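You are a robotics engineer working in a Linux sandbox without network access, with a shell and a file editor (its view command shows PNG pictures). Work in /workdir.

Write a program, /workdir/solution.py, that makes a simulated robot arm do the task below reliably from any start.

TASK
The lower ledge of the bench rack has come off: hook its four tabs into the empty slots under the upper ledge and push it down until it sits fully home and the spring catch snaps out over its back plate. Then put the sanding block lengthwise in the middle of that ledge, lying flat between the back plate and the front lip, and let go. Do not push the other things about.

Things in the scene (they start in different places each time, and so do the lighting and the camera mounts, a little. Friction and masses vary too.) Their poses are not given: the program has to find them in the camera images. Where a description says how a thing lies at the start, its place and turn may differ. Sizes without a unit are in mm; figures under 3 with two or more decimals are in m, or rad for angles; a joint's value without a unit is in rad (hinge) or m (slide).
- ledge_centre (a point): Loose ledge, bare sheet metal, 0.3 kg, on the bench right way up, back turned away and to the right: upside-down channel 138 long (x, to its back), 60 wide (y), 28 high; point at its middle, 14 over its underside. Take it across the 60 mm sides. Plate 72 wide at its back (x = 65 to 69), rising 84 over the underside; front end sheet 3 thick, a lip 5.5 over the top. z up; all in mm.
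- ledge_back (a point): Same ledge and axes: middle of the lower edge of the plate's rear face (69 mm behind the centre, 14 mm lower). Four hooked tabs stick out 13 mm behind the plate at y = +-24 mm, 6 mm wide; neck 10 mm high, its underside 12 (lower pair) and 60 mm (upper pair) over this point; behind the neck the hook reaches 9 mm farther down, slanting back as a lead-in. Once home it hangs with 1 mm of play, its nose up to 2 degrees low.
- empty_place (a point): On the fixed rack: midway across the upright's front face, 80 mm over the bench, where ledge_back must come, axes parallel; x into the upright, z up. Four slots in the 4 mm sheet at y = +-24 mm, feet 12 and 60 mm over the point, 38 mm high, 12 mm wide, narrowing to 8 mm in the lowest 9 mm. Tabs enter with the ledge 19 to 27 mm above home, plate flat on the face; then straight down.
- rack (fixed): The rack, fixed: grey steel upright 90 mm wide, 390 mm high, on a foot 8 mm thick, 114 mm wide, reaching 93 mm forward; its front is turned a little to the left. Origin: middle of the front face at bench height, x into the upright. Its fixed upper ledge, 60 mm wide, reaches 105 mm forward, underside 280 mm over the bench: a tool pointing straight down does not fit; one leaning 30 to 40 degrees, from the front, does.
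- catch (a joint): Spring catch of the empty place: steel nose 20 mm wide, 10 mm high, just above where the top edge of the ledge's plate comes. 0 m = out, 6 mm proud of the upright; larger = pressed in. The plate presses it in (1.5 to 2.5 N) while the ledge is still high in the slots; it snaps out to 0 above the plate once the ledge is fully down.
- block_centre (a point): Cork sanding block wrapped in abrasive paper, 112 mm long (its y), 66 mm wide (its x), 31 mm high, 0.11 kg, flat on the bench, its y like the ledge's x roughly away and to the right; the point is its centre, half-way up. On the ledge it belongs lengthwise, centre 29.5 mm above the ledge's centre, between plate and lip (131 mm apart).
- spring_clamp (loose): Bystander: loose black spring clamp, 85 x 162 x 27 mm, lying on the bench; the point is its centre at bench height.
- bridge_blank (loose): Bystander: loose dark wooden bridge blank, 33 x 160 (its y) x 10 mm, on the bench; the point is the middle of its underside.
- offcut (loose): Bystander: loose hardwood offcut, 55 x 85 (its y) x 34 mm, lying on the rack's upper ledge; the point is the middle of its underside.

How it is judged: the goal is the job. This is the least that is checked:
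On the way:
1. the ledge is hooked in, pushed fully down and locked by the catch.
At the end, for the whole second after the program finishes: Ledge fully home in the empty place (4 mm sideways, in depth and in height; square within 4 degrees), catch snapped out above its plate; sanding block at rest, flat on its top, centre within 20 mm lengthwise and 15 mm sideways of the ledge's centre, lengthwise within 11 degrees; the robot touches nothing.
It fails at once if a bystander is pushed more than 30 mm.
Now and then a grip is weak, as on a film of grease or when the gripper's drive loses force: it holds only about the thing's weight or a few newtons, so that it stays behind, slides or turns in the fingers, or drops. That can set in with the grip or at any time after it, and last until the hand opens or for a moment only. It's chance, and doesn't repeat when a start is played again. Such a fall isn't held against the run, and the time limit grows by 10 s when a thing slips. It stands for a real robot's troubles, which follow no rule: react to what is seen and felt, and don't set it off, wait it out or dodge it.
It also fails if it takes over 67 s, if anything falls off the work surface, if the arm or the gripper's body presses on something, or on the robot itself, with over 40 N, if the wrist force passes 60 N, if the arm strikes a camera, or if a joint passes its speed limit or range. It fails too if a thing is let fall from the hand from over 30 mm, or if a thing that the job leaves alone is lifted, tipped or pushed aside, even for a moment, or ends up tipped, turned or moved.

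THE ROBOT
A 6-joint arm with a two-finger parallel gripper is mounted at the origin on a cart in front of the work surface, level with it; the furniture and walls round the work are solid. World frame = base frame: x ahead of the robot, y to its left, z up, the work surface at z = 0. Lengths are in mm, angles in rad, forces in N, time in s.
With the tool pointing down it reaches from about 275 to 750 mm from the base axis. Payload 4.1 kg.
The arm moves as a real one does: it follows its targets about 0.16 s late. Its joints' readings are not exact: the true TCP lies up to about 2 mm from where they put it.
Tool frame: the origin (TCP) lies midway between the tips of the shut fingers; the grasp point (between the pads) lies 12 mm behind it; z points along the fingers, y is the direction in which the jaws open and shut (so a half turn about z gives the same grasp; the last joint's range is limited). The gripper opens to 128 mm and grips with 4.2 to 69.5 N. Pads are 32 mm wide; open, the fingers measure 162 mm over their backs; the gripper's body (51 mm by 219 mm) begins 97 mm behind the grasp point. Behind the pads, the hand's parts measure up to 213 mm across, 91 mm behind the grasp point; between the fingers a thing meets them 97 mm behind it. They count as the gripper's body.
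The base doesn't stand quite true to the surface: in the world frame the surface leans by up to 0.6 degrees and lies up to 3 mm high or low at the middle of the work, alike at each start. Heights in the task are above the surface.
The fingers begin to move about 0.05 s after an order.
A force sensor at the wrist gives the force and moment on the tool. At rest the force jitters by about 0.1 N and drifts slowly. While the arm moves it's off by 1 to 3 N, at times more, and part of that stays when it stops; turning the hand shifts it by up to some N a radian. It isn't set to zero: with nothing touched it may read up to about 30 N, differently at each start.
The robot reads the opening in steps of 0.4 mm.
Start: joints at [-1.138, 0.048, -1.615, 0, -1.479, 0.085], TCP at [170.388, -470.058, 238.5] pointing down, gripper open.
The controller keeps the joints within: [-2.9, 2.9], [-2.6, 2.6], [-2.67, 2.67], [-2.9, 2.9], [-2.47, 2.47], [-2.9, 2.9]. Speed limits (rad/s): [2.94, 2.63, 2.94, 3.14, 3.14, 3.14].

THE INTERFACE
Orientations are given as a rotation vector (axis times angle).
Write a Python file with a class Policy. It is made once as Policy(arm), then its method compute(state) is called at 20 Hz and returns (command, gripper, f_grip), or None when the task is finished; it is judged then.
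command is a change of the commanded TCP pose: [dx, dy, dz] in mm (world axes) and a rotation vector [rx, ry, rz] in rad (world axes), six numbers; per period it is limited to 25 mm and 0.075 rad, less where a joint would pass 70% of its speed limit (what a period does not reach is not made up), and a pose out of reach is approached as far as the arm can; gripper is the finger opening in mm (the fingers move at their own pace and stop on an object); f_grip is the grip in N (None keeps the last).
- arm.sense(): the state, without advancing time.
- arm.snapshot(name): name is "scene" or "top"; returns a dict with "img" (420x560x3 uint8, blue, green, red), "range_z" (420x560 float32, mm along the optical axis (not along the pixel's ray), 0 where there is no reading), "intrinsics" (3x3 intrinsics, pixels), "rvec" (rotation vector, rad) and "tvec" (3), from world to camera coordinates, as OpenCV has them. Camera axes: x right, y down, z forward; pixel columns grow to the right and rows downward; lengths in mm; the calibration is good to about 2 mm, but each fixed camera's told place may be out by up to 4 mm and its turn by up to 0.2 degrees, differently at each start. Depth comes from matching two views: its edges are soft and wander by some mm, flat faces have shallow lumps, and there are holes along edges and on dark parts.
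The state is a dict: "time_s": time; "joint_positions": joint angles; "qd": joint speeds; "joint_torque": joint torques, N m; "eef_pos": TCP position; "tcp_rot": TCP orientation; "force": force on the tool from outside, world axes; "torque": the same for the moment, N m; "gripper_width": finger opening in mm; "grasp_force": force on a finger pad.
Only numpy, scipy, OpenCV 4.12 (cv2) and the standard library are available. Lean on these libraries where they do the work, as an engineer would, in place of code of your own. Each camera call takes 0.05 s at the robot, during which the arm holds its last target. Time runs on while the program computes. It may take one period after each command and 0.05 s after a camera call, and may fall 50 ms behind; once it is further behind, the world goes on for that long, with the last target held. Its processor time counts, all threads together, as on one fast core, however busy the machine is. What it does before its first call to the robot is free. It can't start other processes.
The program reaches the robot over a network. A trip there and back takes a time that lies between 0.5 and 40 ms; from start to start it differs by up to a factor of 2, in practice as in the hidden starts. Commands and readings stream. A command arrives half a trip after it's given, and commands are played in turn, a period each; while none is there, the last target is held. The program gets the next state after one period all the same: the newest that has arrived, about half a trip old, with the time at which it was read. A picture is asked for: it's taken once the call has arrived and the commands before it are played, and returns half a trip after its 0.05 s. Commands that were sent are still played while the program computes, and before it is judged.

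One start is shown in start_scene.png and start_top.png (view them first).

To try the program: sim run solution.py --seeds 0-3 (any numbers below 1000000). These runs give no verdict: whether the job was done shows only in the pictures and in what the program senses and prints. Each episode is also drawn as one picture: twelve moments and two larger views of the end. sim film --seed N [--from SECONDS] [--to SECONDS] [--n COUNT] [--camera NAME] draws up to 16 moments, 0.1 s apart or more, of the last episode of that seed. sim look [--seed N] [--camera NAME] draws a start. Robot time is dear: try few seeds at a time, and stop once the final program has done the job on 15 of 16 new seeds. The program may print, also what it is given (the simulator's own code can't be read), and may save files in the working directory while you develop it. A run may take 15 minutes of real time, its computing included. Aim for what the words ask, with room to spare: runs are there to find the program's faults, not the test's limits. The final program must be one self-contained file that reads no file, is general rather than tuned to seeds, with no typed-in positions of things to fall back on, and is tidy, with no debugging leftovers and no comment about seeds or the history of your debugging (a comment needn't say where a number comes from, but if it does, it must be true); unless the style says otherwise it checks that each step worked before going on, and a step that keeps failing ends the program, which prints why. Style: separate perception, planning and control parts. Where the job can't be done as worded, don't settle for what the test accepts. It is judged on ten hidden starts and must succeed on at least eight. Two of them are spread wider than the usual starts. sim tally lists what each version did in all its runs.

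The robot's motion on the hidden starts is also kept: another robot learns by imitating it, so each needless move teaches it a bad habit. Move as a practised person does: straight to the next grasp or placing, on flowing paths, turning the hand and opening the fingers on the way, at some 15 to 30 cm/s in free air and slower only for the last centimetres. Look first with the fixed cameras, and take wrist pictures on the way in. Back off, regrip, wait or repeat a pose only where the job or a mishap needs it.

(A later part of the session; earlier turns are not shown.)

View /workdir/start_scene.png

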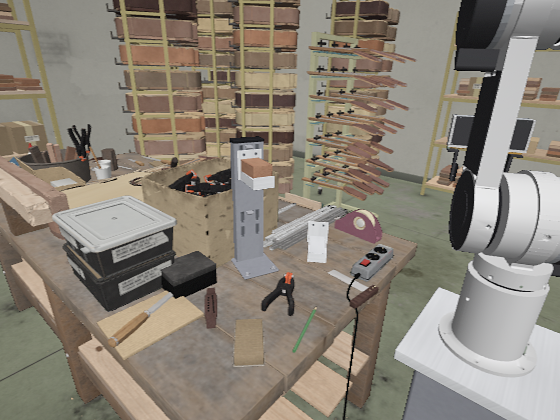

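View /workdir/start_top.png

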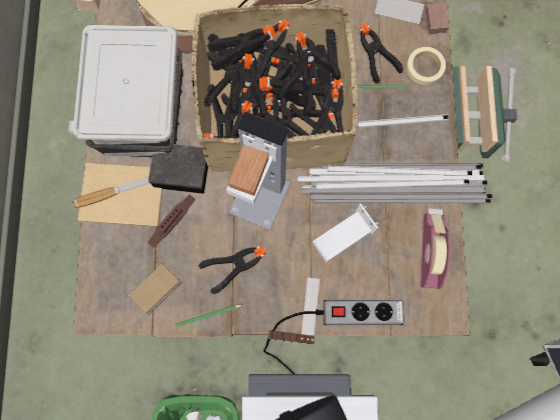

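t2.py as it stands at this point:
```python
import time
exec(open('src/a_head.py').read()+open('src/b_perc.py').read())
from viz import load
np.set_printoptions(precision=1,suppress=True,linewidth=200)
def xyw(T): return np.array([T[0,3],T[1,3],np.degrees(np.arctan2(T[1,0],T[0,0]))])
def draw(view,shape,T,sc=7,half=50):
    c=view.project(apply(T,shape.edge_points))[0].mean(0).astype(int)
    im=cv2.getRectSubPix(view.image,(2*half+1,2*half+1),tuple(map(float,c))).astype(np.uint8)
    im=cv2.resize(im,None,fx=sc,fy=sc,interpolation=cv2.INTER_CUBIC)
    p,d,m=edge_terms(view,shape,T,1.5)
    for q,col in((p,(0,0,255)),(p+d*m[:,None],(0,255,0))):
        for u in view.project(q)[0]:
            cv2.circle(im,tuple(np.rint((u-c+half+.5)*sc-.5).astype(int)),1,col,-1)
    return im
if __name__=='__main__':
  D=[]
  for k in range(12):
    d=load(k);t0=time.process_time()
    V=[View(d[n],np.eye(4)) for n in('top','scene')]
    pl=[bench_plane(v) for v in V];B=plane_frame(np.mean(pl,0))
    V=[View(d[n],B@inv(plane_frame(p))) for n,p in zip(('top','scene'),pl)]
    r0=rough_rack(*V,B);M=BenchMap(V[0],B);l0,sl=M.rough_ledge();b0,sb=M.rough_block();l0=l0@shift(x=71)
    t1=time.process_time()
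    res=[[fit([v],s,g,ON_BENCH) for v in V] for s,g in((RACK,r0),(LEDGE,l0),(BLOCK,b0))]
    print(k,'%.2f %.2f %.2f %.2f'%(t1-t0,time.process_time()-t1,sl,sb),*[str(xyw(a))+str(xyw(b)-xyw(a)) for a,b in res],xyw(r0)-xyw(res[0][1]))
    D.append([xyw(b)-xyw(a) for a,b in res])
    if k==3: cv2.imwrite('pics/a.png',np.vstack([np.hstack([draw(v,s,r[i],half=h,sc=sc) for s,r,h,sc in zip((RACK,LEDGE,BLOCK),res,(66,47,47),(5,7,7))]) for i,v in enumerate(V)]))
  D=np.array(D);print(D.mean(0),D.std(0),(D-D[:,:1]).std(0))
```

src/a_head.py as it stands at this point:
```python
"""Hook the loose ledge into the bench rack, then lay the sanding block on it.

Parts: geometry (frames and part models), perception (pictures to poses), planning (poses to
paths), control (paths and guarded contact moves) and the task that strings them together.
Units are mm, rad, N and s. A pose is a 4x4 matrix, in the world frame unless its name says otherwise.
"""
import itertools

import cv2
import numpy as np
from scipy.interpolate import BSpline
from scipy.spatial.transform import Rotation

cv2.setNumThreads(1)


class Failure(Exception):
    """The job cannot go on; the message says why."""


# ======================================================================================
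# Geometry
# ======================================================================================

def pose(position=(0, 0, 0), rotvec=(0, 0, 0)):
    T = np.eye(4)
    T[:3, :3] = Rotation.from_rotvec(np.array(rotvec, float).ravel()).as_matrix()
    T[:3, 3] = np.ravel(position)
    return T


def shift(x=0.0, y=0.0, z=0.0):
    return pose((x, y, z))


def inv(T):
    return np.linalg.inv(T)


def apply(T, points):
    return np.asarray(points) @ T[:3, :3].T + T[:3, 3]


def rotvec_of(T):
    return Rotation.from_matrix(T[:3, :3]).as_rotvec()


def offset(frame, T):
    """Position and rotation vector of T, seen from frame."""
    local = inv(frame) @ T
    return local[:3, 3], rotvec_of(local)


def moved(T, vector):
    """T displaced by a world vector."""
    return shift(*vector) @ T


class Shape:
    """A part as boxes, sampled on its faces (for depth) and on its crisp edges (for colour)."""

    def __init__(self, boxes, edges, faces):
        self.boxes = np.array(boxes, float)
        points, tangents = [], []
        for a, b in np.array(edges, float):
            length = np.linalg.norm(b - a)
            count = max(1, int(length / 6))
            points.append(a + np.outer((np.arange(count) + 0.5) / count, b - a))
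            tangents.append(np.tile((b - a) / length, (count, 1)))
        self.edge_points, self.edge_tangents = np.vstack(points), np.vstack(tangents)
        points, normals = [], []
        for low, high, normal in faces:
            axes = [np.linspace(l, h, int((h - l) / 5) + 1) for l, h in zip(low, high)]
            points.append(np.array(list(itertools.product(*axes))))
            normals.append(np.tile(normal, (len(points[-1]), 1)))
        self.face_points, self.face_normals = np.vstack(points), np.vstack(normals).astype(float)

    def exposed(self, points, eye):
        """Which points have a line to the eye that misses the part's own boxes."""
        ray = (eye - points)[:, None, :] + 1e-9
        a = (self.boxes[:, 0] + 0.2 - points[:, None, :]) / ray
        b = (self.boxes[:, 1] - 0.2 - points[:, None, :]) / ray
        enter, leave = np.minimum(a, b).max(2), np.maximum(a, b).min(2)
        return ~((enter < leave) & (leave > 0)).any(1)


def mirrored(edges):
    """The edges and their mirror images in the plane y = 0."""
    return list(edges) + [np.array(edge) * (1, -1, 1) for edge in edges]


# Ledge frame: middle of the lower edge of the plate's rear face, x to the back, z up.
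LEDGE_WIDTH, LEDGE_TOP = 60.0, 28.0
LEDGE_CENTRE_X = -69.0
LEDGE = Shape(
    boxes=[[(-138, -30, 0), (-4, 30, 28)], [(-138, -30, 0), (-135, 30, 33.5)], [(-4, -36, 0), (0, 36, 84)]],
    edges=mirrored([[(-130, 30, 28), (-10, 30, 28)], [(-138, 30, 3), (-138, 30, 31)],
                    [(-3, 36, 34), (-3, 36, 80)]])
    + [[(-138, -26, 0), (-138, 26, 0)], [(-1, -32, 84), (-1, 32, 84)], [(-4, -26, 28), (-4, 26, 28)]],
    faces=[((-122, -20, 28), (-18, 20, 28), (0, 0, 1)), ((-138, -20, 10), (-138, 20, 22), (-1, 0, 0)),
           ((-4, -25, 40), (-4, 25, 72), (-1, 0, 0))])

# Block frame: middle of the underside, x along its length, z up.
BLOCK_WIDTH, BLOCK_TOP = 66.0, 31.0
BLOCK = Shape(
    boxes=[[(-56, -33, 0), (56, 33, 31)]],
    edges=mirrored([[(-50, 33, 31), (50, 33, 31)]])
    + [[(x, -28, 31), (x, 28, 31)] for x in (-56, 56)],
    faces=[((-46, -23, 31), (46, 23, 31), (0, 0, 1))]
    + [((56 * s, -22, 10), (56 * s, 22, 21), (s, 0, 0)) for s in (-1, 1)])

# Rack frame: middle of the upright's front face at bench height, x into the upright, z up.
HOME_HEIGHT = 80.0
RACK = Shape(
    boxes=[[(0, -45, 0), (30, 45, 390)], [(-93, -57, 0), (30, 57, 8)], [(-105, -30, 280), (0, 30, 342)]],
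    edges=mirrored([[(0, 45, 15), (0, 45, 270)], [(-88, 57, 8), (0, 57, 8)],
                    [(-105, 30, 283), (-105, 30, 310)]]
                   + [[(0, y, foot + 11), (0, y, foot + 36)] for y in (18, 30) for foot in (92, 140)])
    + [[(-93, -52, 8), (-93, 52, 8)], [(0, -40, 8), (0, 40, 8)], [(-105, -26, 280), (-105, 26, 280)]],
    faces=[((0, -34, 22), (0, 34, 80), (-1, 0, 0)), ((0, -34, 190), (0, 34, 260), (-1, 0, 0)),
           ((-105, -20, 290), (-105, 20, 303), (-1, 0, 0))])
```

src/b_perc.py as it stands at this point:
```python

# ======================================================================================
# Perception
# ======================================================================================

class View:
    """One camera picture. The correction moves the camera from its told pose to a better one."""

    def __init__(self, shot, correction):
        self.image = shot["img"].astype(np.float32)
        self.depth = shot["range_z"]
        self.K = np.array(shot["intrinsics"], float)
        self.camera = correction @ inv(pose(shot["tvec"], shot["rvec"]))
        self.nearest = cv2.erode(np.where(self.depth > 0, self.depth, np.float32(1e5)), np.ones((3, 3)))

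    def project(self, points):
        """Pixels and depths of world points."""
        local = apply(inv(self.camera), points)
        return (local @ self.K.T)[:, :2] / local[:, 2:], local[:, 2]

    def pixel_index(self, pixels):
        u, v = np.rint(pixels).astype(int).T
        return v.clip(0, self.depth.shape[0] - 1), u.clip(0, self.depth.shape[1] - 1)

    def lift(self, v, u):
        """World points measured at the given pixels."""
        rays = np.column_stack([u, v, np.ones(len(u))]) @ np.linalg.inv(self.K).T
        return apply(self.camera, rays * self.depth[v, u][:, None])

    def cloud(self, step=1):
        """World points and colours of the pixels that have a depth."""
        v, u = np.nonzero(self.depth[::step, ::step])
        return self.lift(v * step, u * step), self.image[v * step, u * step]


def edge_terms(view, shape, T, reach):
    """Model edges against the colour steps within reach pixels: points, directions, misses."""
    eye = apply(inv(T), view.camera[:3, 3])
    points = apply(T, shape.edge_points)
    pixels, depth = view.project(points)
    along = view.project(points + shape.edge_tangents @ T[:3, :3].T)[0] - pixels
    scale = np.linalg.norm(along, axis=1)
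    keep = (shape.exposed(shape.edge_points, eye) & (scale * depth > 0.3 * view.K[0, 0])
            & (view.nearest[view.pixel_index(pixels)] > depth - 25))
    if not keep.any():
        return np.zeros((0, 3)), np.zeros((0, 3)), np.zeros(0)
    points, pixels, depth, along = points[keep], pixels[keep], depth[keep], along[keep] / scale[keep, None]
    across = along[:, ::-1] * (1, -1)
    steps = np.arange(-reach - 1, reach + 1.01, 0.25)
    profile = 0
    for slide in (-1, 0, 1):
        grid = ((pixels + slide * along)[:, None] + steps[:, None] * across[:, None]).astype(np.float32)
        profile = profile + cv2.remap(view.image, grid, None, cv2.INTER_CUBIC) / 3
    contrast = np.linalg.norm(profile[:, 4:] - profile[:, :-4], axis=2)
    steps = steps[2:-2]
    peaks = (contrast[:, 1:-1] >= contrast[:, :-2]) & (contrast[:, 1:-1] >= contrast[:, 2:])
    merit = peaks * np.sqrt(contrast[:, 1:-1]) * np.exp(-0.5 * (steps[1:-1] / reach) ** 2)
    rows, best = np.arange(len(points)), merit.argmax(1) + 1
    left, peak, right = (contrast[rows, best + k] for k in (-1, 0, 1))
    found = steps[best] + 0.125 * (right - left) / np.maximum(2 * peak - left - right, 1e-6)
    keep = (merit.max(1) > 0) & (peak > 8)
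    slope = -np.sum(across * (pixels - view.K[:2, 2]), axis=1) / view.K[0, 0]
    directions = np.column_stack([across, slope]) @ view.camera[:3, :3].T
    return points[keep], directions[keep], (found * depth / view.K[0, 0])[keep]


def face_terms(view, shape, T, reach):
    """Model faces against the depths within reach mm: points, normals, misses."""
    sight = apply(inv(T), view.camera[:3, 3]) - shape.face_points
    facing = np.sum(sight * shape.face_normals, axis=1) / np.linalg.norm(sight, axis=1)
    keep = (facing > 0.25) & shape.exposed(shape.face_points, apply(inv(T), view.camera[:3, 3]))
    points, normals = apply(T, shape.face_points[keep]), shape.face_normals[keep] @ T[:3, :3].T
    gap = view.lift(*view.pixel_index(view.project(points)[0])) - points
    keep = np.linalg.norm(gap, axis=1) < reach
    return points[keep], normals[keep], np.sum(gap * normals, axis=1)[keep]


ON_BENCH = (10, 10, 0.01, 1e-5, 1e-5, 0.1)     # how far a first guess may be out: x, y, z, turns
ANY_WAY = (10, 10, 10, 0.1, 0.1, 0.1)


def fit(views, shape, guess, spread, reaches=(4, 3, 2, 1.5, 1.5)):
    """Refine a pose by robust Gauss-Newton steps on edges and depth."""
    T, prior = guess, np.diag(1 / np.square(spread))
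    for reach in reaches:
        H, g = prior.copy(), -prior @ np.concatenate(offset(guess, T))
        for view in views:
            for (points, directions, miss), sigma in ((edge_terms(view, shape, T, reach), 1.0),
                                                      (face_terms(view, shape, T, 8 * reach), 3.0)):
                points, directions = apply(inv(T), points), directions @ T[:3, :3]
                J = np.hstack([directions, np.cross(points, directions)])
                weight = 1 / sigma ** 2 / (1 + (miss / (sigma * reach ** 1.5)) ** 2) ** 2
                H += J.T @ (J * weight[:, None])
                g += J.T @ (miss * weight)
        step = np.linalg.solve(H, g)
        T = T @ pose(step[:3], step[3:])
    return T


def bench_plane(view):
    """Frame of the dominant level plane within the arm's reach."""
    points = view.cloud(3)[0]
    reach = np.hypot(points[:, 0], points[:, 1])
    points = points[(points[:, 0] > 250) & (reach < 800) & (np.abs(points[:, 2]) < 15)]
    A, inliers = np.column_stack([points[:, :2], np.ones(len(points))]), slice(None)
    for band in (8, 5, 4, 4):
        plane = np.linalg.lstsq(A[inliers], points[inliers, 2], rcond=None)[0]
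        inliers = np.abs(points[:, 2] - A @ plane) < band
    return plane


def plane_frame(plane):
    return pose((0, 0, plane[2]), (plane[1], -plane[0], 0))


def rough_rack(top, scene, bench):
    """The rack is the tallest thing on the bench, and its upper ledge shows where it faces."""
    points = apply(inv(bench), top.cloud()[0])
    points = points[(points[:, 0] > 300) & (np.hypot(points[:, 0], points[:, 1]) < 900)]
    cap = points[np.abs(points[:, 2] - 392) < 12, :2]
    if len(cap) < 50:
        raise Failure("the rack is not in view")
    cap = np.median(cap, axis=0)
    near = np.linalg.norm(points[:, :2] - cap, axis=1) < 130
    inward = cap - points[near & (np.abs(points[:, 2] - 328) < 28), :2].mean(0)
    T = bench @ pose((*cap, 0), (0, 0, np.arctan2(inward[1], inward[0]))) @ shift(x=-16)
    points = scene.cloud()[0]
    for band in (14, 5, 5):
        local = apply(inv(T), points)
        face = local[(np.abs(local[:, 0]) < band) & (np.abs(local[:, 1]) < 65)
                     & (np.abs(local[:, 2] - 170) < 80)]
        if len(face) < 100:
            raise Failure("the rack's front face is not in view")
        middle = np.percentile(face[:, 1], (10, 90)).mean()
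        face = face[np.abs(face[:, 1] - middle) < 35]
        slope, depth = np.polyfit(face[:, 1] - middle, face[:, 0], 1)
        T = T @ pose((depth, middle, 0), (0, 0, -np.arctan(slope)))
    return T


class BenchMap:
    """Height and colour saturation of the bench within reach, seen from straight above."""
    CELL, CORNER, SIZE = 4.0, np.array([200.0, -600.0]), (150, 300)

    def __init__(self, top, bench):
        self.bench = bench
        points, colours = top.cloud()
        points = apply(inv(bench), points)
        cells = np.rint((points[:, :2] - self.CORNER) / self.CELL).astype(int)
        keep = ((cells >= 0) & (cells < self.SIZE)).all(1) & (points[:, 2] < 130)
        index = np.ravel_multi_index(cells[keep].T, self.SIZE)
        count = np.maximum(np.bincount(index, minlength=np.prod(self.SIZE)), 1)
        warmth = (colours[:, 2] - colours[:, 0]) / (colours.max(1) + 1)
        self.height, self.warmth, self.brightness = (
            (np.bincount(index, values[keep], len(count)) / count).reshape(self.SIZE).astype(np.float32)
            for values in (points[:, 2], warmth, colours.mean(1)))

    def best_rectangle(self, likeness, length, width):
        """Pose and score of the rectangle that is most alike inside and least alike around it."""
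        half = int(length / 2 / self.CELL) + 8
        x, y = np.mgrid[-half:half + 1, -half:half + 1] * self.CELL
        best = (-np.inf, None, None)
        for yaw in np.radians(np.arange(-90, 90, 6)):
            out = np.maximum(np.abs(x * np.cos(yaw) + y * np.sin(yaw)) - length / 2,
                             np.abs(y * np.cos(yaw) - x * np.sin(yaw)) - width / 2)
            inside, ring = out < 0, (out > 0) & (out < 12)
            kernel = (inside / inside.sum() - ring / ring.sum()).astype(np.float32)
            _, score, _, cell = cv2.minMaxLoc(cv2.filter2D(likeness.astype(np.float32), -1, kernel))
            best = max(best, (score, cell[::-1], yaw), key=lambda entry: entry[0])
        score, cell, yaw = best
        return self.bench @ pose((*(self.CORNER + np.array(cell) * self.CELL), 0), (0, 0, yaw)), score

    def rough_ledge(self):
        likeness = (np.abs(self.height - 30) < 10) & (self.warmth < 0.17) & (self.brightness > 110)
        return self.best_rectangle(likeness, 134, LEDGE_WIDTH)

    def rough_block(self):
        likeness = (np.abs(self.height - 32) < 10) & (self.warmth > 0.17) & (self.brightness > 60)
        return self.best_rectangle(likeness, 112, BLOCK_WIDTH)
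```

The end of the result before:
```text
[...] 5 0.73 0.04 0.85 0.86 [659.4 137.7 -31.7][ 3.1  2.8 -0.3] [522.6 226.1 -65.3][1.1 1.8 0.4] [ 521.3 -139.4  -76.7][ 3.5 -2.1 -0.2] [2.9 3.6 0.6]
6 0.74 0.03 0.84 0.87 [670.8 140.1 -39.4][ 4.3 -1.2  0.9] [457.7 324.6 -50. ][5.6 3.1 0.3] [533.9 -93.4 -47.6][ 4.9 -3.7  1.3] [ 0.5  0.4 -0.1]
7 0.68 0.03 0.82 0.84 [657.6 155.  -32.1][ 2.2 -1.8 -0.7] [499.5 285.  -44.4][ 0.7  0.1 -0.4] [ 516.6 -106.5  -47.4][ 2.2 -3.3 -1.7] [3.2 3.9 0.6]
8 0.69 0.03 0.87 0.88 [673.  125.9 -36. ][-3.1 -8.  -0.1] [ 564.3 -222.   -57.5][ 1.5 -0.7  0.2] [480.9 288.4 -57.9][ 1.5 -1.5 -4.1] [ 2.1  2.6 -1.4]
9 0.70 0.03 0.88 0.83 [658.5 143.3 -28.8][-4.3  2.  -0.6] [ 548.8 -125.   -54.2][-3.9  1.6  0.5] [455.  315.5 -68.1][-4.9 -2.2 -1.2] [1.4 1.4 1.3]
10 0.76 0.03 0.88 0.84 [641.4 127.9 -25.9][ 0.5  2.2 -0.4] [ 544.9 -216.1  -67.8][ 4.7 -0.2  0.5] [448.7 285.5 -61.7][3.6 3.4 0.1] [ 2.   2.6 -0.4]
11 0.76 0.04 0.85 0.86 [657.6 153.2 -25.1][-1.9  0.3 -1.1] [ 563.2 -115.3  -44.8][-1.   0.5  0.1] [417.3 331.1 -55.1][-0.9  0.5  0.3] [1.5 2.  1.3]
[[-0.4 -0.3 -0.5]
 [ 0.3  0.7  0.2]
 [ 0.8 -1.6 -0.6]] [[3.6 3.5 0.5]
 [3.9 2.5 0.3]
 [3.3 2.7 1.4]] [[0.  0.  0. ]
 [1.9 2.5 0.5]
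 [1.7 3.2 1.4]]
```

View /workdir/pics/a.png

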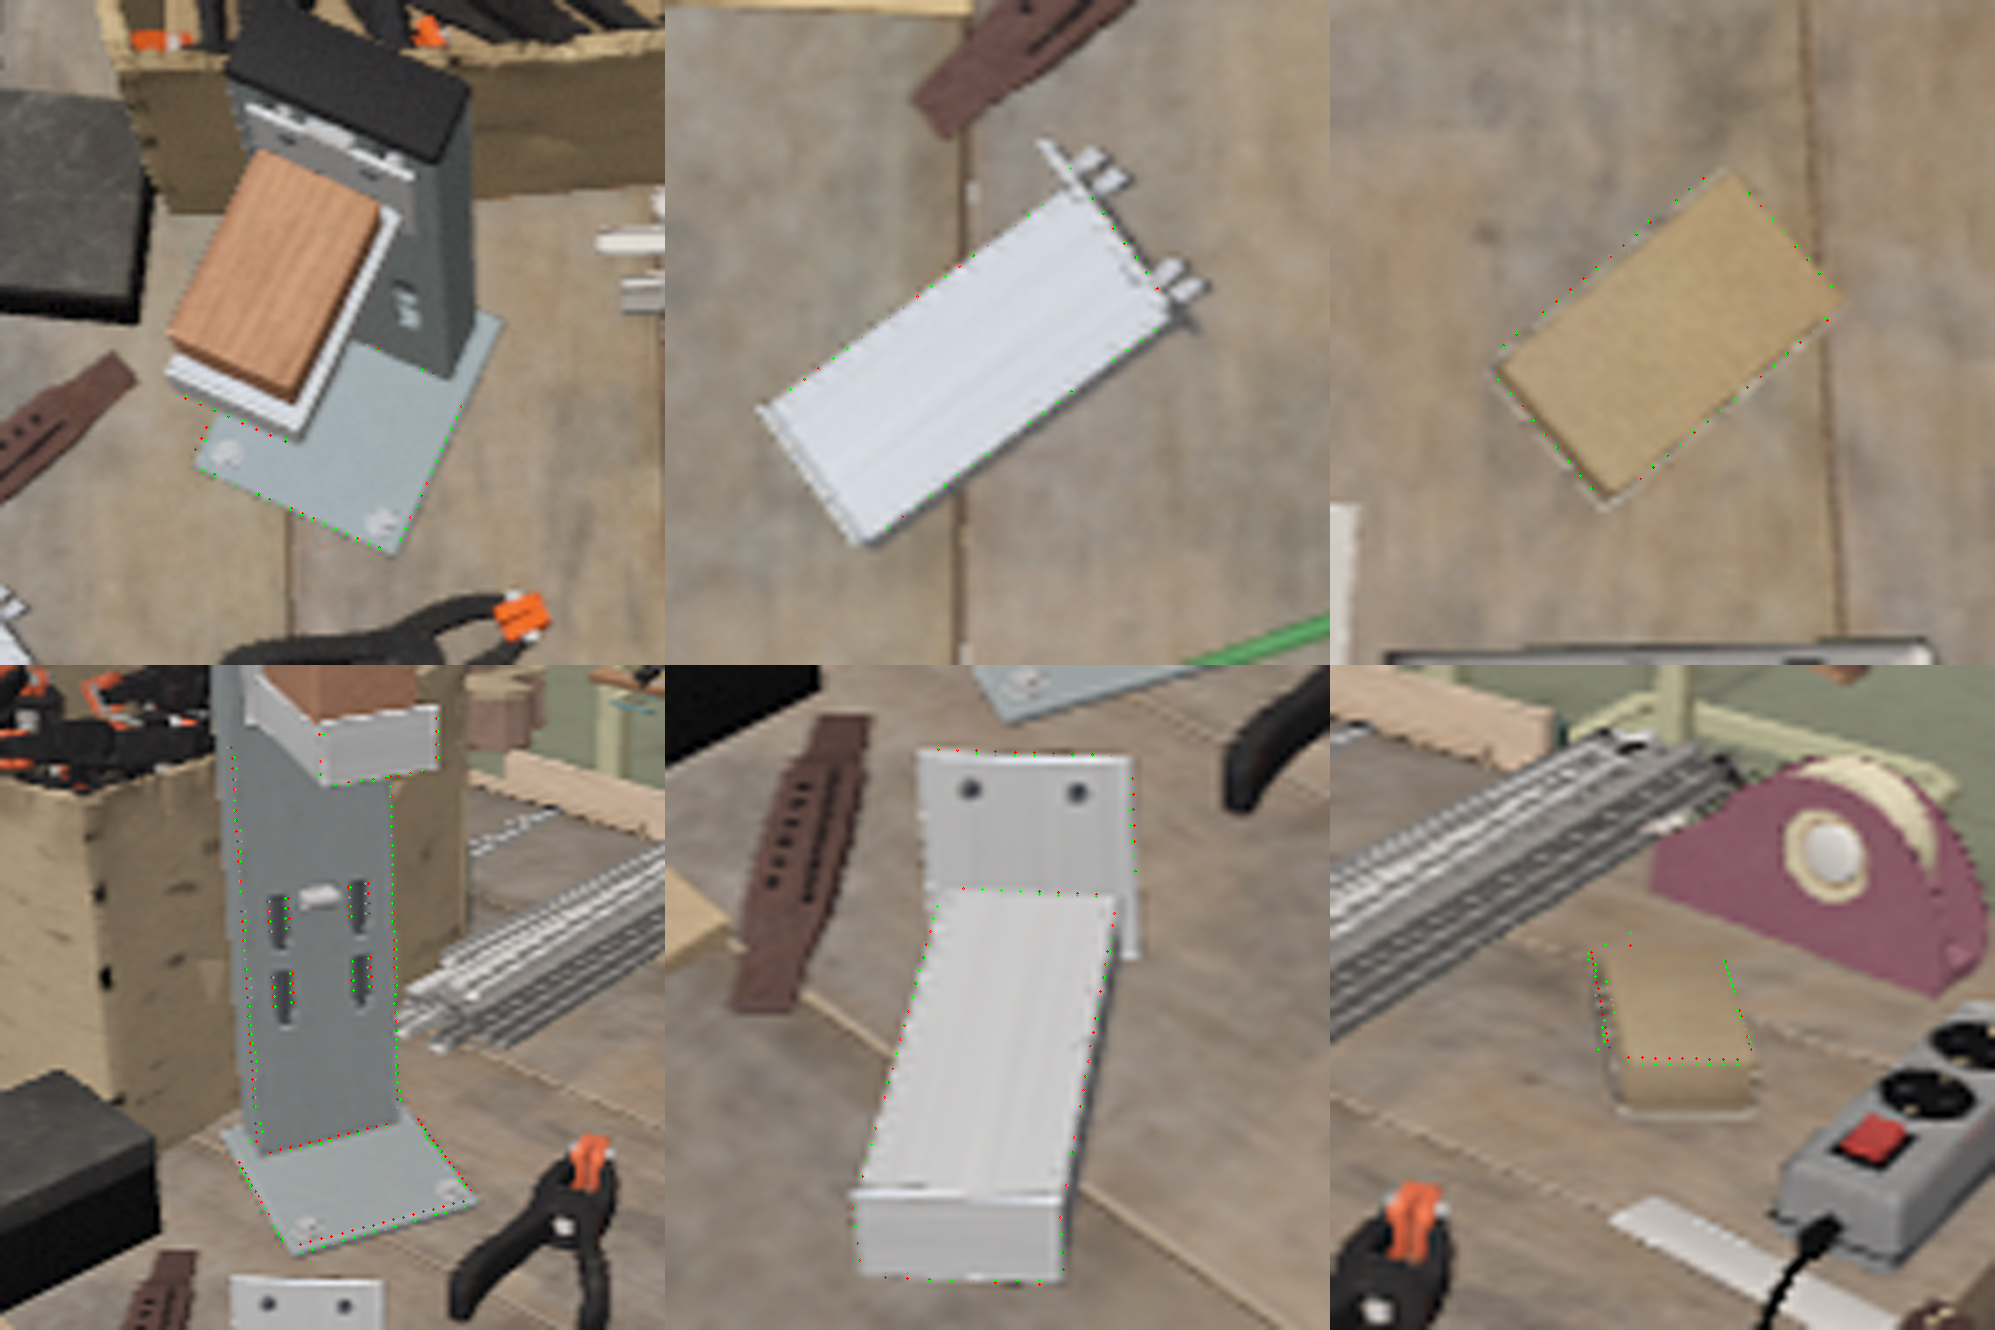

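```bash
cd /workdir; python3 - <<'E'
s=open('src/a_head.py').read()
a=s.index('class Shape:');b=s.index('    def exposed')
s=s[:a]+'''class Shape:
    """A part as boxes, sampled on its faces (for depth) and on its edges (for colour).

    Marks are lines that show from any side; corners are box edges, used where they form the outline.
    """

    def __init__(self, boxes, marks, corners, faces):
        self.boxes = np.array(boxes, float)
        samples = []
        for index, (a, b) in enumerate(np.array(marks + corners, float)):
            length = np.linalg.norm(b - a)
            count = int(length / 5)
            samples += [(*(a + (b - a) * (k + 0.5) / count), *((b - a) / length), index)
                        for k in range(count)]
        self.edge_points, self.edge_tangents, index = np.hsplit(np.array(samples), (3, 6))
        self.is_mark = index[:, 0] < len(marks)
        self.eid = index[:, 0].astype(int)  # DBG
        self.edges = np.array(marks + corners, float)  # DBG
        samples = []
        for low, high, normal in faces:
            axes = [np.linspace(l, h, int((h - l) / 5) + 1) for l, h in zip(low, high)]
            samples += [(*point, *normal) for point in itertools.product(*axes)]
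        self.face_points, self.face_normals = np.hsplit(np.array(samples), 2)

    def crossings(self, points, eye):
        """Per point, whether its sight line meets a box in front of it, and whether it does anywhere."""
        ray = (eye - points)[:, None, :] + 1e-9
        a = (self.boxes[:, 0] + 0.02 - points[:, None, :]) / ray
        b = (self.boxes[:, 1] - 0.02 - points[:, None, :]) / ray
        enter, leave = np.minimum(a, b).max(2), np.maximum(a, b).min(2)
        return ((enter < leave) & (leave > 0)).any(1), (enter < leave).any(1)

    def visible_edges(self, eye):
        hidden, inside_outline = self.crossings(self.edge_points, eye)
        return np.where(self.is_mark, ~hidden, ~inside_outline)


def mirrored(edges):
    """The edges and their mirror images in the plane y = 0."""
    return list(edges) + [np.array(edge) * (1, -1, 1) for edge in edges]


# Ledge frame: middle of the lower edge of the plate's rear face, x to the back, z up.
LEDGE_WIDTH, LEDGE_TOP = 60.0, 28.0
LEDGE_CENTRE_X = -69.0
LEDGE = Shape(
    boxes=[[(-138, -30, 0), (-4, 30, 28)], [(-138, -30, 0), (-135, 30, 33.5)], [(-4, -36, 0), (0, 36, 84)]],
    marks=mirrored([[(-130, 30, 28), (-10, 30, 28)]]) + [[(-4, -26, 28), (-4, 26, 28)]],
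    corners=mirrored([[(-138, 30, 3), (-138, 30, 31)]] + [[(x, 36, 34), (x, 36, 80)] for x in (-4, 0)])
    + [[(-138, -26, z), (-138, 26, z)] for z in (0, 33.5)] + [[(0, -32, 84), (0, 32, 84)]],
    faces=[((-122, -20, 28), (-18, 20, 28), (0, 0, 1)), ((-138, -20, 10), (-138, 20, 22), (-1, 0, 0)),
           ((-4, -25, 40), (-4, 25, 72), (-1, 0, 0))])

# Block frame: middle of the underside, x along its length, z up.
BLOCK_WIDTH, BLOCK_TOP = 66.0, 31.0
BLOCK = Shape(
    boxes=[[(-56, -33, 0), (56, 33, 31)]],
    marks=[],
    corners=mirrored([[(-50, 33, z), (50, 33, z)] for z in (0, 31)])
    + [[(x, -28, z), (x, 28, z)] for x in (-56, 56) for z in (0, 31)],
    faces=[((-46, -23, 31), (46, 23, 31), (0, 0, 1))]
    + [((56 * s, -22, 10), (56 * s, 22, 21), (s, 0, 0)) for s in (-1, 1)])

# Rack frame: middle of the upright's front face at bench height, x into the upright, z up.
HOME_HEIGHT = 80.0
RACK = Shape(
    boxes=[[(0, -45, 0), (30, 45, 390)], [(-93, -57, 0), (30, 57, 8)], [(-105, -30, 280), (0, 30, 313.5)]],
    marks=mirrored([[(0, y, foot + 11), (0, y, foot + 36)] for y in (18, 30) for foot in (92, 140)]
                   + [[(-105, 30, 283), (-105, 30, 310)]])
    + [[(0, -40, 8), (0, 40, 8)], [(-105, -26, 280), (-105, 26, 280)]],
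    corners=mirrored([[(0, 45, 40), (0, 45, 270)]] + [[(-88, 57, z), (10, 57, z)] for z in (0, 8)])
    + [[(-93, -52, 0), (-93, 52, 0)]],
    faces=[((0, -34, 22), (0, 34, 80), (-1, 0, 0)), ((0, -34, 190), (0, 34, 260), (-1, 0, 0)),
           ((-105, -20, 290), (-105, 20, 303), (-1, 0, 0))])

'''
open('src/a_head.py','w').write(s)
s=open('src/b_perc.py').read()
s=s.replace("shape.exposed(shape.edge_points, eye)","shape.visible_edges(eye)")
s=s.replace("""    sight = apply(inv(T), view.camera[:3, 3]) - shape.face_points
""","""    eye = apply(inv(T), view.camera[:3, 3])
    sight = eye - shape.face_points
""").replace("shape.exposed(shape.face_points, apply(inv(T), view.camera[:3, 3]))","~shape.crossings(shape.face_points, eye)[0]")
open('src/b_perc.py','w').write(s)
E
cat > t3.py <<'E'
from t2 import *
from collections import defaultdict
R=defaultdict(list);D=[]
for k in range(12):
    d=load(k)
    V=[View(d[n],np.eye(4)) for n in('top','scene')]
    pl=[bench_plane(v) for v in V];B=plane_frame(np.mean(pl,0))
    V=[View(d[n],B@inv(plane_frame(p))) for n,p in zip(('top','scene'),pl)]
    r0=rough_rack(*V,B);M=BenchMap(V[0],B);l0,sl=M.rough_ledge();b0,sb=M.rough_block();l0=l0@shift(x=71)
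    L=[fit([v],LEDGE,l0,ON_BENCH) for v in V];dd=(L[1]-L[0])[:3,3]
    rs=fit([V[1]],RACK,r0,ON_BENCH)
    res=[[fit([V[0]],RACK,moved(rs,-dd),ON_BENCH,(2,2,1.5,1.5)),rs],L,[fit([V[0]],BLOCK,b0,ON_BENCH),fit([V[1]],BLOCK,moved(b0,dd),ON_BENCH)]]
    print(k,*[str(xyw(a))+str(xyw(b)-xyw(a)) for a,b in res],xyw(b0)-xyw(res[2][0]))
    D.append([xyw(b)-xyw(a) for a,b in res])
    for nm,s,r in zip('RLB',(RACK,LEDGE,BLOCK),res):
        for i,v in enumerate(V):
            p,dr,m=edge_terms(v,s,r[i],1.5);p=apply(inv(r[i]),p);dr=dr@r[i][:3,:3]
            e=s.eid[np.linalg.norm(p[:,None]-s.edge_points,axis=2).argmin(1)]
            for j in set(e):R[nm,i,str(s.edges[j].tolist())].append(np.median((dr*m[:,None])[e==j],0))
            p,n,m=face_terms(v,s,r[i],12);p=apply(inv(r[i]),p);n=n@r[i][:3,:3]
            key=np.rint(np.sum(p*n,1))
            for j in set(key):R[nm,i,'face%d'%j].append(np.array([np.median(m[key==j])]))
D=np.array(D);print(D.mean(0),D.std(0),(D-D[:,:1]).std(0))
for k in sorted(R):print(k,len(R[k]),np.mean(R[k],0),np.std(R[k],0))
E
python3 t3.py
```

```text
0 [643.6 152.5 -38.8][-7.9 -3.5 -0.3] [530.9 251.4 -51.2][-6.2 -2.7  0.1] [ 503.4 -148.9  -67.5][-9.3 -3.6  0.3] [0.6 0.9 1.5]
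1 [650.3 135.6 -31.7][-0.2  5.   0. ] [442.3 361.5 -43.8][ 2.   4.4 -0. ] [540.2 -85.3 -48.9][ 4.3  6.5 -3. ] [-0.2  1.3  0.9]
2 [656.9 163.6 -24.1][ 4.1 -4.5 -0.4] [ 575.5 -150.3  -52.6][ 6.1 -4.7 -0. ] [444.1 303.1 -59.6][ 6.  -5.6  0.3] [-0.2  4.9 -0.4]
3 [633.3 146.4 -25.7][-6.3  1.4 -0.3] [475.3 315.6 -54.4][-4.3  1.9  0.4] [ 487.2 -135.6  -51.4][-1.   0.1 -0.5] [ 0.8 -0.4 -2.6]
4 [650.7 127.1 -28.4][-0.7 -2.  -0.9] [ 536.4 -154.8  -64.2][ 0.9 -1.2  0.3] [427.1 410.1 -49.8][-0.6 -2.4  2.8] [0.9 1.9 1.8]
5 [660.5 138.3 -31.8][ 1.6  1.6 -0.1] [522.1 227.4 -65.2][1.6 0.5 0.2] [ 522.2 -139.3  -77. ][ 4.5 -3.9  0.7] [ 1.8 -0.7 -1. ]
6 [668.3 136.8 -37.4][ 7.1  2.4 -1. ] [456.7 325.9 -49.9][6.4 2.  0.2] [533.7 -94.6 -46.9][ 8.9 -0.8 -0. ] [ 2.3 -1.5 -1.1]
7 [658.7 155.4 -32.3][ 0.9 -2.6 -0.7] [498.7 285.7 -44.4][ 1.5 -0.6 -0.4] [ 518.4 -109.1  -49.8][ 1.  -2.3  1.3] [1.6 1.1 1.8]
8 [670.3 120.8 -35.3][ 0.9 -0.9 -0.3] [ 564.  -221.7  -57.5][ 1.7 -0.9  0.4] [481.1 286.6 -61.7][ 3.1 -0.6  0.1] [-1.1  5.4  1.7]
9 [659.9 143.8 -28.8][-6.   1.1 -0.7] [ 548.4 -124.6  -54.3][-3.7  1.3  0.6] [455.3 313.9 -63.6][-7.4 -1.5 -6.2] [ 0.7  2.  -2.4]
10 [642.4 127.9 -26. ][-0.3  1.8  0.5] [ 546.2 -219.1  -67.8][3.2 2.8 0.3] [450.  286.9 -61.5][ 4.1 -1.   0.5] [2.  1.1 1.5]
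11 [658.8 153.6 -25.2][-3.  -0.2 -0.5] [ 562.8 -114.9  -44.8][-0.8 -0.  -0.1] [416.8 329.6 -55. ][-2.3  0.8 -1.1] [-0.9  2.4  1. ]
[[-0.8 -0.  -0.4]
 [ 0.7  0.2  0.2]
 [ 0.9 -1.2 -0.4]] [[4.2 2.6 0.4]
 [3.7 2.4 0.2]
 [5.2 2.9 2.2]] [[0.  0.  0. ]
 [1.1 0.8 0.5]
 [2.1 2.  2.3]]
('B', 0, '[[-50.0, -33.0, 0.0], [50.0, -33.0, 0.0]]') 11 [-0.   0.9  0.1] [0.  0.4 0.1]
('B', 0, '[[-50.0, -33.0, 31.0], [50.0, -33.0, 31.0]]') 1 [ 0.   0.4 -0. ] [0. 0. 0.]
('B', 0, '[[-50.0, 33.0, 31.0], [50.0, 33.0, 31.0]]') 12 [-0.  -1.3 -0.2] [0.  0.5 0.1]
('B', 0, '[[-56.0, -28.0, 0.0], [-56.0, 28.0, 0.0]]') 6 [ 1.6 -0.   0.3] [1.2 0.  0.2]
('B', 0, '[[-56.0, -28.0, 31.0], [-56.0, 28.0, 31.0]]') 6 [ 1.   0.  -0.1] [0.5 0.  0.1]
('B', 0, '[[56.0, -28.0, 0.0], [56.0, 28.0, 0.0]]') 6 [-1.7 -0.   0.1] [0.9 0.  0.1]
('B', 0, '[[56.0, -28.0, 31.0], [56.0, 28.0, 31.0]]') 6 [-1.  -0.  -0.2] [0.8 0.  0.2]
('B', 0, 'face31') 12 [-0.1] [0.7]
('B', 1, '[[-50.0, -33.0, 0.0], [50.0, -33.0, 0.0]]') 8 [-0.   1.   0.2] [0.  0.5 0.2]
('B', 1, '[[-50.0, -33.0, 31.0], [50.0, -33.0, 31.0]]') 4 [-0.   0.8 -0.3] [0.  0.4 0.2]
('B', 1, '[[-50.0, 33.0, 0.0], [50.0, 33.0, 0.0]]') 4 [-0.  -1.2  0.2] [0.  0.6 0.1]
('B', 1, '[[-50.0, 33.0, 31.0], [50.0, 33.0, 31.0]]') 8 [ 0.  -1.6 -0.6] [0.  0.5 0.3]
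('B', 1, '[[-56.0, -28.0, 0.0], [-56.0, 28.0, 0.0]]') 12 [ 1.  -0.   1.5] [0.6 0.  1. ]
('B', 1, '[[56.0, -28.0, 31.0], [56.0, 28.0, 31.0]]') 12 [-1.   0.  -1.5] [0.4 0.  0.5]
('B', 1, 'face31') 12 [0.1] [0.7]
('B', 1, 'face56') 12 [0.4] [0.9]
('L', 0, '[[-130.0, -30.0, 28.0], [-10.0, -30.0, 28.0]]') 12 [-0.   0.1  0. ] [0.  0.1 0. ]
('L', 0, '[[-130.0, 30.0, 28.0], [-10.0, 30.0, 28.0]]') 12 [ 0.  -0.1 -0. ] [0.  0.1 0. ]
('L', 0, '[[-138.0, -26.0, 0.0], [-138.0, 26.0, 0.0]]') 6 [ 2.2 -0.   0.3] [1.7 0.  0.2]
('L', 0, '[[-138.0, -26.0, 33.5], [-138.0, 26.0, 33.5]]') 6 [-0.1  0.   0. ] [0.1 0.  0. ]
('L', 0, '[[-4.0, -26.0, 28.0], [-4.0, 26.0, 28.0]]') 8 [-0.1 -0.   0. ] [0.7 0.  0.1]
('L', 0, '[[-4.0, 36.0, 34.0], [-4.0, 36.0, 80.0]]') 1 [ 0.1 -0.4 -0. ] [0. 0. 0.]
('L', 0, '[[0.0, -32.0, 84.0], [0.0, 32.0, 84.0]]') 8 [-0.1  0.  -0. ] [0.3 0.  0.1]
('L', 0, 'face28') 12 [-0.9] [0.7]
('L', 0, 'face4') 3 [0.5] [1.]
('L', 1, '[[-130.0, -30.0, 28.0], [-10.0, -30.0, 28.0]]') 12 [ 0.  -0.4  0. ] [0.  0.2 0.1]
('L', 1, '[[-130.0, 30.0, 28.0], [-10.0, 30.0, 28.0]]') 12 [0.  0.3 0. ] [0.  0.2 0.1]
('L', 1, '[[-138.0, -26.0, 0.0], [-138.0, 26.0, 0.0]]') 12 [ 0.  0. -0.] [0.3 0.  0.5]
('L', 1, '[[-138.0, -30.0, 3.0], [-138.0, -30.0, 31.0]]') 6 [ 0.   0.3 -0. ] [0.1 0.7 0. ]
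('L', 1, '[[-138.0, 30.0, 3.0], [-138.0, 30.0, 31.0]]') 8 [-0.1  0.3  0. ] [0.1 0.3 0. ]
('L', 1, '[[-4.0, -26.0, 28.0], [-4.0, 26.0, 28.0]]') 12 [-0.2  0.  -0.3] [0.2 0.  0.3]
('L', 1, '[[-4.0, -36.0, 34.0], [-4.0, -36.0, 80.0]]') 6 [-0.  -0.1  0. ] [0.1 0.5 0. ]
('L', 1, '[[-4.0, 36.0, 34.0], [-4.0, 36.0, 80.0]]') 8 [ 0.  -0.1 -0. ] [0.  0.3 0. ]
('L', 1, '[[0.0, -32.0, 84.0], [0.0, 32.0, 84.0]]') 12 [-0.1 -0.  -0.1] [0.3 0.  0.5]
('L', 1, '[[0.0, -36.0, 34.0], [0.0, -36.0, 80.0]]') 6 [-0.1  0.4 -0. ] [0.1 0.7 0. ]
('L', 1, '[[0.0, 36.0, 34.0], [0.0, 36.0, 80.0]]') 4 [-0.   0.2  0. ] [0.  0.5 0. ]
('L', 1, 'face138') 12 [-0.3] [0.4]
('L', 1, 'face28') 12 [-0.5] [0.5]
('L', 1, 'face4') 12 [-0.2] [0.3]
('R', 0, '[[-105.0, -26.0, 280.0], [-105.0, 26.0, 280.0]]') 12 [-0.1  0.  -0. ] [0.4 0.  0.1]
('R', 0, '[[-88.0, -57.0, 0.0], [10.0, -57.0, 0.0]]') 12 [0.  0.2 0. ] [0.  0.2 0. ]
('R', 0, '[[-88.0, 57.0, 8.0], [10.0, 57.0, 8.0]]') 10 [-0.  -2.6 -0.5] [0.  0.9 0.2]
('R', 0, '[[-93.0, -52.0, 0.0], [-93.0, 52.0, 0.0]]') 12 [ 0.2 -0.   0. ] [0.3 0.  0. ]
('R', 0, '[[0.0, -40.0, 8.0], [0.0, 40.0, 8.0]]') 10 [-1.7  0.  -0.3] [0.5 0.  0.1]
('R', 0, '[[0.0, 45.0, 40.0], [0.0, 45.0, 270.0]]') 5 [ 0.9 -0.9  0. ] [1.  0.8 0. ]
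('R', 0, 'face0') 1 [3.] [0.]
('R', 1, '[[-105.0, -26.0, 280.0], [-105.0, 26.0, 280.0]]') 12 [ 0.  -0.   0.1] [0.1 0.  0.3]
('R', 1, '[[-105.0, -30.0, 283.0], [-105.0, -30.0, 310.0]]') 10 [ 0.1  0.1 -0. ] [0.3 0.8 0. ]
('R', 1, '[[-105.0, 30.0, 283.0], [-105.0, 30.0, 310.0]]') 11 [0. 0. 0.] [0.3 1.2 0. ]
('R', 1, '[[-88.0, -57.0, 8.0], [10.0, -57.0, 8.0]]') 12 [ 0.   0.7 -0.4] [0.  0.9 0.5]
('R', 1, '[[-88.0, 57.0, 0.0], [10.0, 57.0, 0.0]]') 12 [-0.  -0.8  0.2] [0.  1.3 0.3]
('R', 1, '[[-93.0, -52.0, 0.0], [-93.0, 52.0, 0.0]]') 12 [-0.  0. -0.] [0.6 0.  0.7]
('R', 1, '[[0.0, -18.0, 103.0], [0.0, -18.0, 128.0]]') 10 [-0.3 -0.9  0. ] [0.1 0.4 0. ]
('R', 1, '[[0.0, -18.0, 151.0], [0.0, -18.0, 176.0]]') 12 [-0.2 -0.9 -0. ] [0.2 0.9 0. ]
('R', 1, '[[0.0, -30.0, 103.0], [0.0, -30.0, 128.0]]') 12 [ 0.2  0.4 -0. ] [0.3 1.1 0. ]
('R', 1, '[[0.0, -30.0, 151.0], [0.0, -30.0, 176.0]]') 12 [ 0.2  0.4 -0. ] [0.3 1.1 0. ]
('R', 1, '[[0.0, -40.0, 8.0], [0.0, 40.0, 8.0]]') 12 [-0.8 -0.  -1.2] [0.2 0.  0.3]
('R', 1, '[[0.0, -45.0, 40.0], [0.0, -45.0, 270.0]]') 12 [ 0.1  0.6 -0. ] [0.3 1.4 0. ]
('R', 1, '[[0.0, 18.0, 103.0], [0.0, 18.0, 128.0]]') 12 [ 0.1  0.1 -0. ] [0.3 1.2 0. ]
('R', 1, '[[0.0, 18.0, 151.0], [0.0, 18.0, 176.0]]') 12 [ 0.1  0.4 -0. ] [0.2 1.  0. ]
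('R', 1, '[[0.0, 30.0, 103.0], [0.0, 30.0, 128.0]]') 12 [-0.1 -0.1 -0. ] [0.2 2.  0. ]
('R', 1, '[[0.0, 30.0, 151.0], [0.0, 30.0, 176.0]]') 12 [-0.1 -0.5 -0. ] [0.2 1.1 0. ]
('R', 1, 'face0') 12 [-0.2] [0.2]
('R', 1, 'face105') 12 [-0.8] [0.8]
```

```bash
cd /workdir; sed -i 's/(miss \/ (sigma \* reach \*\* 1.5)) \*\* 2) \*\* 2/(miss \/ (2 * sigma * reach)) ** 2) ** 2/; s/^ON_BENCH = .*/ON_BENCH = (10, 10, 0.3, 1e-3, 1e-3, 0.1)     # how far a first guess may be out: x, y, z, turns/' src/b_perc.py; sed -i 's/\[\[(-50, 33, z), (50, 33, z)\]/[[(-50, 32, z), (50, 32, z)]/; s/boxes=\[\[(-56, -33, 0), (56, 33, 31)\]\]/boxes=[[(-55, -32, 0), (55, 32, 31)]]/; s/for x in (-56, 56) for z/for x in (-55, 55) for z/; s/(56 \* s, -22, 10), (56 \* s,/(55 * s, -22, 10), (55 * s,/' src/a_head.py; cat >> t3.py <<'E'
E
sed -i 's/xyw(b0)-xyw(res\[2\]\[0\]))/np.degrees(offset(B,rs)[1][:2])*10,offset(B,rs)[0][2].round(1))/' t3.py; python3 t3.py | grep -v "'L'"
```

```text
0 [643.6 152.4 -38.8][-8.  -3.5 -0.2] [530.8 251.4 -51.2][-6.  -2.8  0.1] [ 502.9 -146.9  -67. ][-8.6 -4.5 -0.8] [0.  1.3] -0.7
1 [650.3 135.6 -31.6][-0.3  4.9 -0.1] [442.3 361.6 -43.8][2.1 4.2 0. ] [540.6 -84.4 -50.8][ 3.   5.3 -0.7] [0.6 0.7] -0.4
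2 [657.6 163.4 -24.1][ 3.5 -4.5 -0.3] [ 575.7 -150.5  -52.6][ 6.  -4.5  0. ] [443.7 302.8 -59.8][ 5.  -4.4 -0.3] [-0.2  0.7] -0.7
3 [633.  146.3 -25.7][-6.2  1.7 -0.1] [475.4 315.6 -54.4][-3.9  1.6  0.5] [ 488.  -137.2  -51.7][-2.2  2.6 -0.1] [0.4 1.1] -0.4
4 [650.8 127.2 -28.3][-0.8 -2.1 -0.9] [ 536.6 -155.1  -64.2][ 0.9 -1.1  0.3] [426.4 410.8 -49.5][-0.7 -3.9 -0.4] [0.3 0.2] -0.7
5 [660.5 138.3 -31.6][ 1.5  1.6 -0.1] [522.1 227.5 -65.2][1.9 0.3 0.2] [ 522.4 -141.   -76.5][ 4.2 -1.6 -0.2] [0.6 0.6] -0.6
6 [667.8 136.3 -37.8][ 7.3  2.8 -0.5] [456.7 325.8 -49.9][6.5 1.9 0.2] [534.6 -95.5 -48.7][7.8 0.7 2.1] [0.1 0.8] -0.7
7 [659.  155.5 -32.1][ 0.4 -2.7 -0.6] [498.9 285.8 -44.4][ 1.1 -0.5 -0.4] [ 517.5 -109.1  -49.2][ 1.6 -1.5  1.6] [-0.   1.3] -0.5
8 [670.1 120.4 -35. ][ 1.1 -0.5 -0.2] [ 564.  -221.8  -57.5][ 1.7 -0.8  0.4] [480.3 287.  -61.8][ 2.8 -0.5 -0.2] [0.2 0.7] -0.5
9 [659.9 143.9 -28.7][-6.1  1.  -0.6] [ 548.6 -124.9  -54.3][-3.9  1.3  0.6] [454.2 312.1 -66.3][-7.   0.3 -3.2] [0.6 1.2] -1.2
10 [642.5 128.  -25.8][-0.3  1.8  0.4] [ 546.3 -219.3  -67.8][3.2 2.8 0.2] [450.  285.9 -62.2][2.9 1.6 0.4] [0.4 0.7] -0.5
11 [658.9 153.6 -25.2][-2.9 -0.5 -0.4] [ 563.1 -115.1  -44.8][-1.   0.1 -0. ] [415.9 330.3 -55.2][-2.6  0.8  0.6] [-0.1  0.1] -0.7
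[[-0.9  0.  -0.3]
 [ 0.7  0.2  0.2]
 [ 0.5 -0.4 -0.1]] [[4.2 2.7 0.3]
 [3.7 2.3 0.2]
 [4.7 2.8 1.3]] [[0.  0.  0. ]
 [1.1 0.9 0.4]
 [1.5 1.3 1.3]]
('B', 0, '[[-50.0, -32.0, 0.0], [50.0, -32.0, 0.0]]') 11 [0.  0.8 0. ] [0.  1.2 0.1]
('B', 0, '[[-50.0, -32.0, 31.0], [50.0, -32.0, 31.0]]') 2 [-0.  -0.1  0. ] [0.  0.1 0. ]
('B', 0, '[[-50.0, 32.0, 31.0], [50.0, 32.0, 31.0]]') 12 [-0.  -0.4 -0.1] [0.  0.5 0.1]
('B', 0, '[[-55.0, -28.0, 0.0], [-55.0, 28.0, 0.0]]') 6 [1.6 0.  0.3] [0.3 0.  0. ]
('B', 0, '[[-55.0, -28.0, 31.0], [-55.0, 28.0, 31.0]]') 6 [ 0.5 -0.  -0.1] [0.1 0.  0. ]
('B', 0, '[[55.0, -28.0, 0.0], [55.0, 28.0, 0.0]]') 6 [-0.9 -0.   0. ] [0.5 0.  0. ]
('B', 0, '[[55.0, -28.0, 31.0], [55.0, 28.0, 31.0]]') 6 [-1.   0.  -0.2] [0.2 0.  0.1]
('B', 0, 'face31') 12 [-0.] [0.5]
('B', 1, '[[-50.0, -32.0, 0.0], [50.0, -32.0, 0.0]]') 8 [-0.   0.5  0.1] [0.  0.1 0.1]
('B', 1, '[[-50.0, -32.0, 31.0], [50.0, -32.0, 31.0]]') 4 [ 0.   0.1 -0.1] [0.  0.1 0.1]
('B', 1, '[[-50.0, 32.0, 0.0], [50.0, 32.0, 0.0]]') 4 [-0.  -0.8  0.1] [0.  1.1 0.1]
('B', 1, '[[-50.0, 32.0, 31.0], [50.0, 32.0, 31.0]]') 8 [-0.  -0.4 -0.2] [0.  0.2 0.1]
('B', 1, '[[-55.0, -28.0, 0.0], [-55.0, 28.0, 0.0]]') 12 [ 1.2 -0.   1.6] [0.5 0.  0.8]
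('B', 1, '[[55.0, -28.0, 31.0], [55.0, 28.0, 31.0]]') 12 [-0.8 -0.  -1.1] [0.4 0.  0.5]
('B', 1, 'face31') 12 [0.1] [0.4]
('B', 1, 'face55') 12 [0.6] [0.5]
('R', 0, '[[-105.0, -26.0, 280.0], [-105.0, 26.0, 280.0]]') 12 [-0.  0. -0.] [1.  0.  0.1]
('R', 0, '[[-88.0, -57.0, 0.0], [10.0, -57.0, 0.0]]') 12 [0.  0.3 0. ] [0.  0.4 0.1]
('R', 0, '[[-88.0, 57.0, 8.0], [10.0, 57.0, 8.0]]') 10 [ 0.  -2.4 -0.5] [0.  1.  0.2]
('R', 0, '[[-93.0, -52.0, 0.0], [-93.0, 52.0, 0.0]]') 12 [ 0.2 -0.   0. ] [0.2 0.  0. ]
('R', 0, '[[0.0, -40.0, 8.0], [0.0, 40.0, 8.0]]') 10 [-1.6  0.  -0.3] [0.6 0.  0.1]
('R', 0, '[[0.0, 45.0, 40.0], [0.0, 45.0, 270.0]]') 5 [ 0.6 -0.6 -0. ] [0.7 0.6 0. ]
('R', 0, 'face0') 1 [3.2] [0.]
('R', 1, '[[-105.0, -26.0, 280.0], [-105.0, 26.0, 280.0]]') 12 [ 0.1 -0.   0.4] [0.1 0.  0.3]
('R', 1, '[[-105.0, -30.0, 283.0], [-105.0, -30.0, 310.0]]') 10 [ 0.1  0.2 -0. ] [0.3 0.7 0. ]
('R', 1, '[[-105.0, 30.0, 283.0], [-105.0, 30.0, 310.0]]') 11 [ 0. -0.  0.] [0.2 1.  0. ]
('R', 1, '[[-88.0, -57.0, 8.0], [10.0, -57.0, 8.0]]') 12 [-0.   0.6 -0.4] [0.  0.9 0.4]
('R', 1, '[[-88.0, 57.0, 0.0], [10.0, 57.0, 0.0]]') 12 [-0.  -1.1  0.3] [0.  0.9 0.3]
('R', 1, '[[-93.0, -52.0, 0.0], [-93.0, 52.0, 0.0]]') 12 [ 0.1 -0.   0.1] [0.5 0.  0.7]
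('R', 1, '[[0.0, -18.0, 103.0], [0.0, -18.0, 128.0]]') 10 [-0.3 -0.9 -0. ] [0.1 0.3 0. ]
('R', 1, '[[0.0, -18.0, 151.0], [0.0, -18.0, 176.0]]') 12 [-0.2 -1.  -0. ] [0.1 0.8 0. ]
('R', 1, '[[0.0, -30.0, 103.0], [0.0, -30.0, 128.0]]') 12 [ 0.2  0.4 -0. ] [0.3 1.  0. ]
('R', 1, '[[0.0, -30.0, 151.0], [0.0, -30.0, 176.0]]') 12 [0.2 0.5 0. ] [0.3 1.  0. ]
('R', 1, '[[0.0, -40.0, 8.0], [0.0, 40.0, 8.0]]') 12 [-0.5 -0.  -0.7] [0.2 0.  0.2]
('R', 1, '[[0.0, -45.0, 40.0], [0.0, -45.0, 270.0]]') 12 [0.1 0.6 0. ] [0.3 1.4 0. ]
('R', 1, '[[0.0, 18.0, 103.0], [0.0, 18.0, 128.0]]') 12 [ 0.1  0.2 -0. ] [0.3 1.1 0. ]
('R', 1, '[[0.0, 18.0, 151.0], [0.0, 18.0, 176.0]]') 12 [ 0.1  0.4 -0. ] [0.2 0.9 0. ]
('R', 1, '[[0.0, 30.0, 103.0], [0.0, 30.0, 128.0]]') 12 [-0.1 -0.   0. ] [0.3 2.  0. ]
('R', 1, '[[0.0, 30.0, 151.0], [0.0, 30.0, 176.0]]') 12 [-0.1 -0.4 -0. ] [0.2 1.1 0. ]
('R', 1, 'face0') 12 [-0.1] [0.1]
('R', 1, 'face105') 12 [-0.4] [0.7]
```

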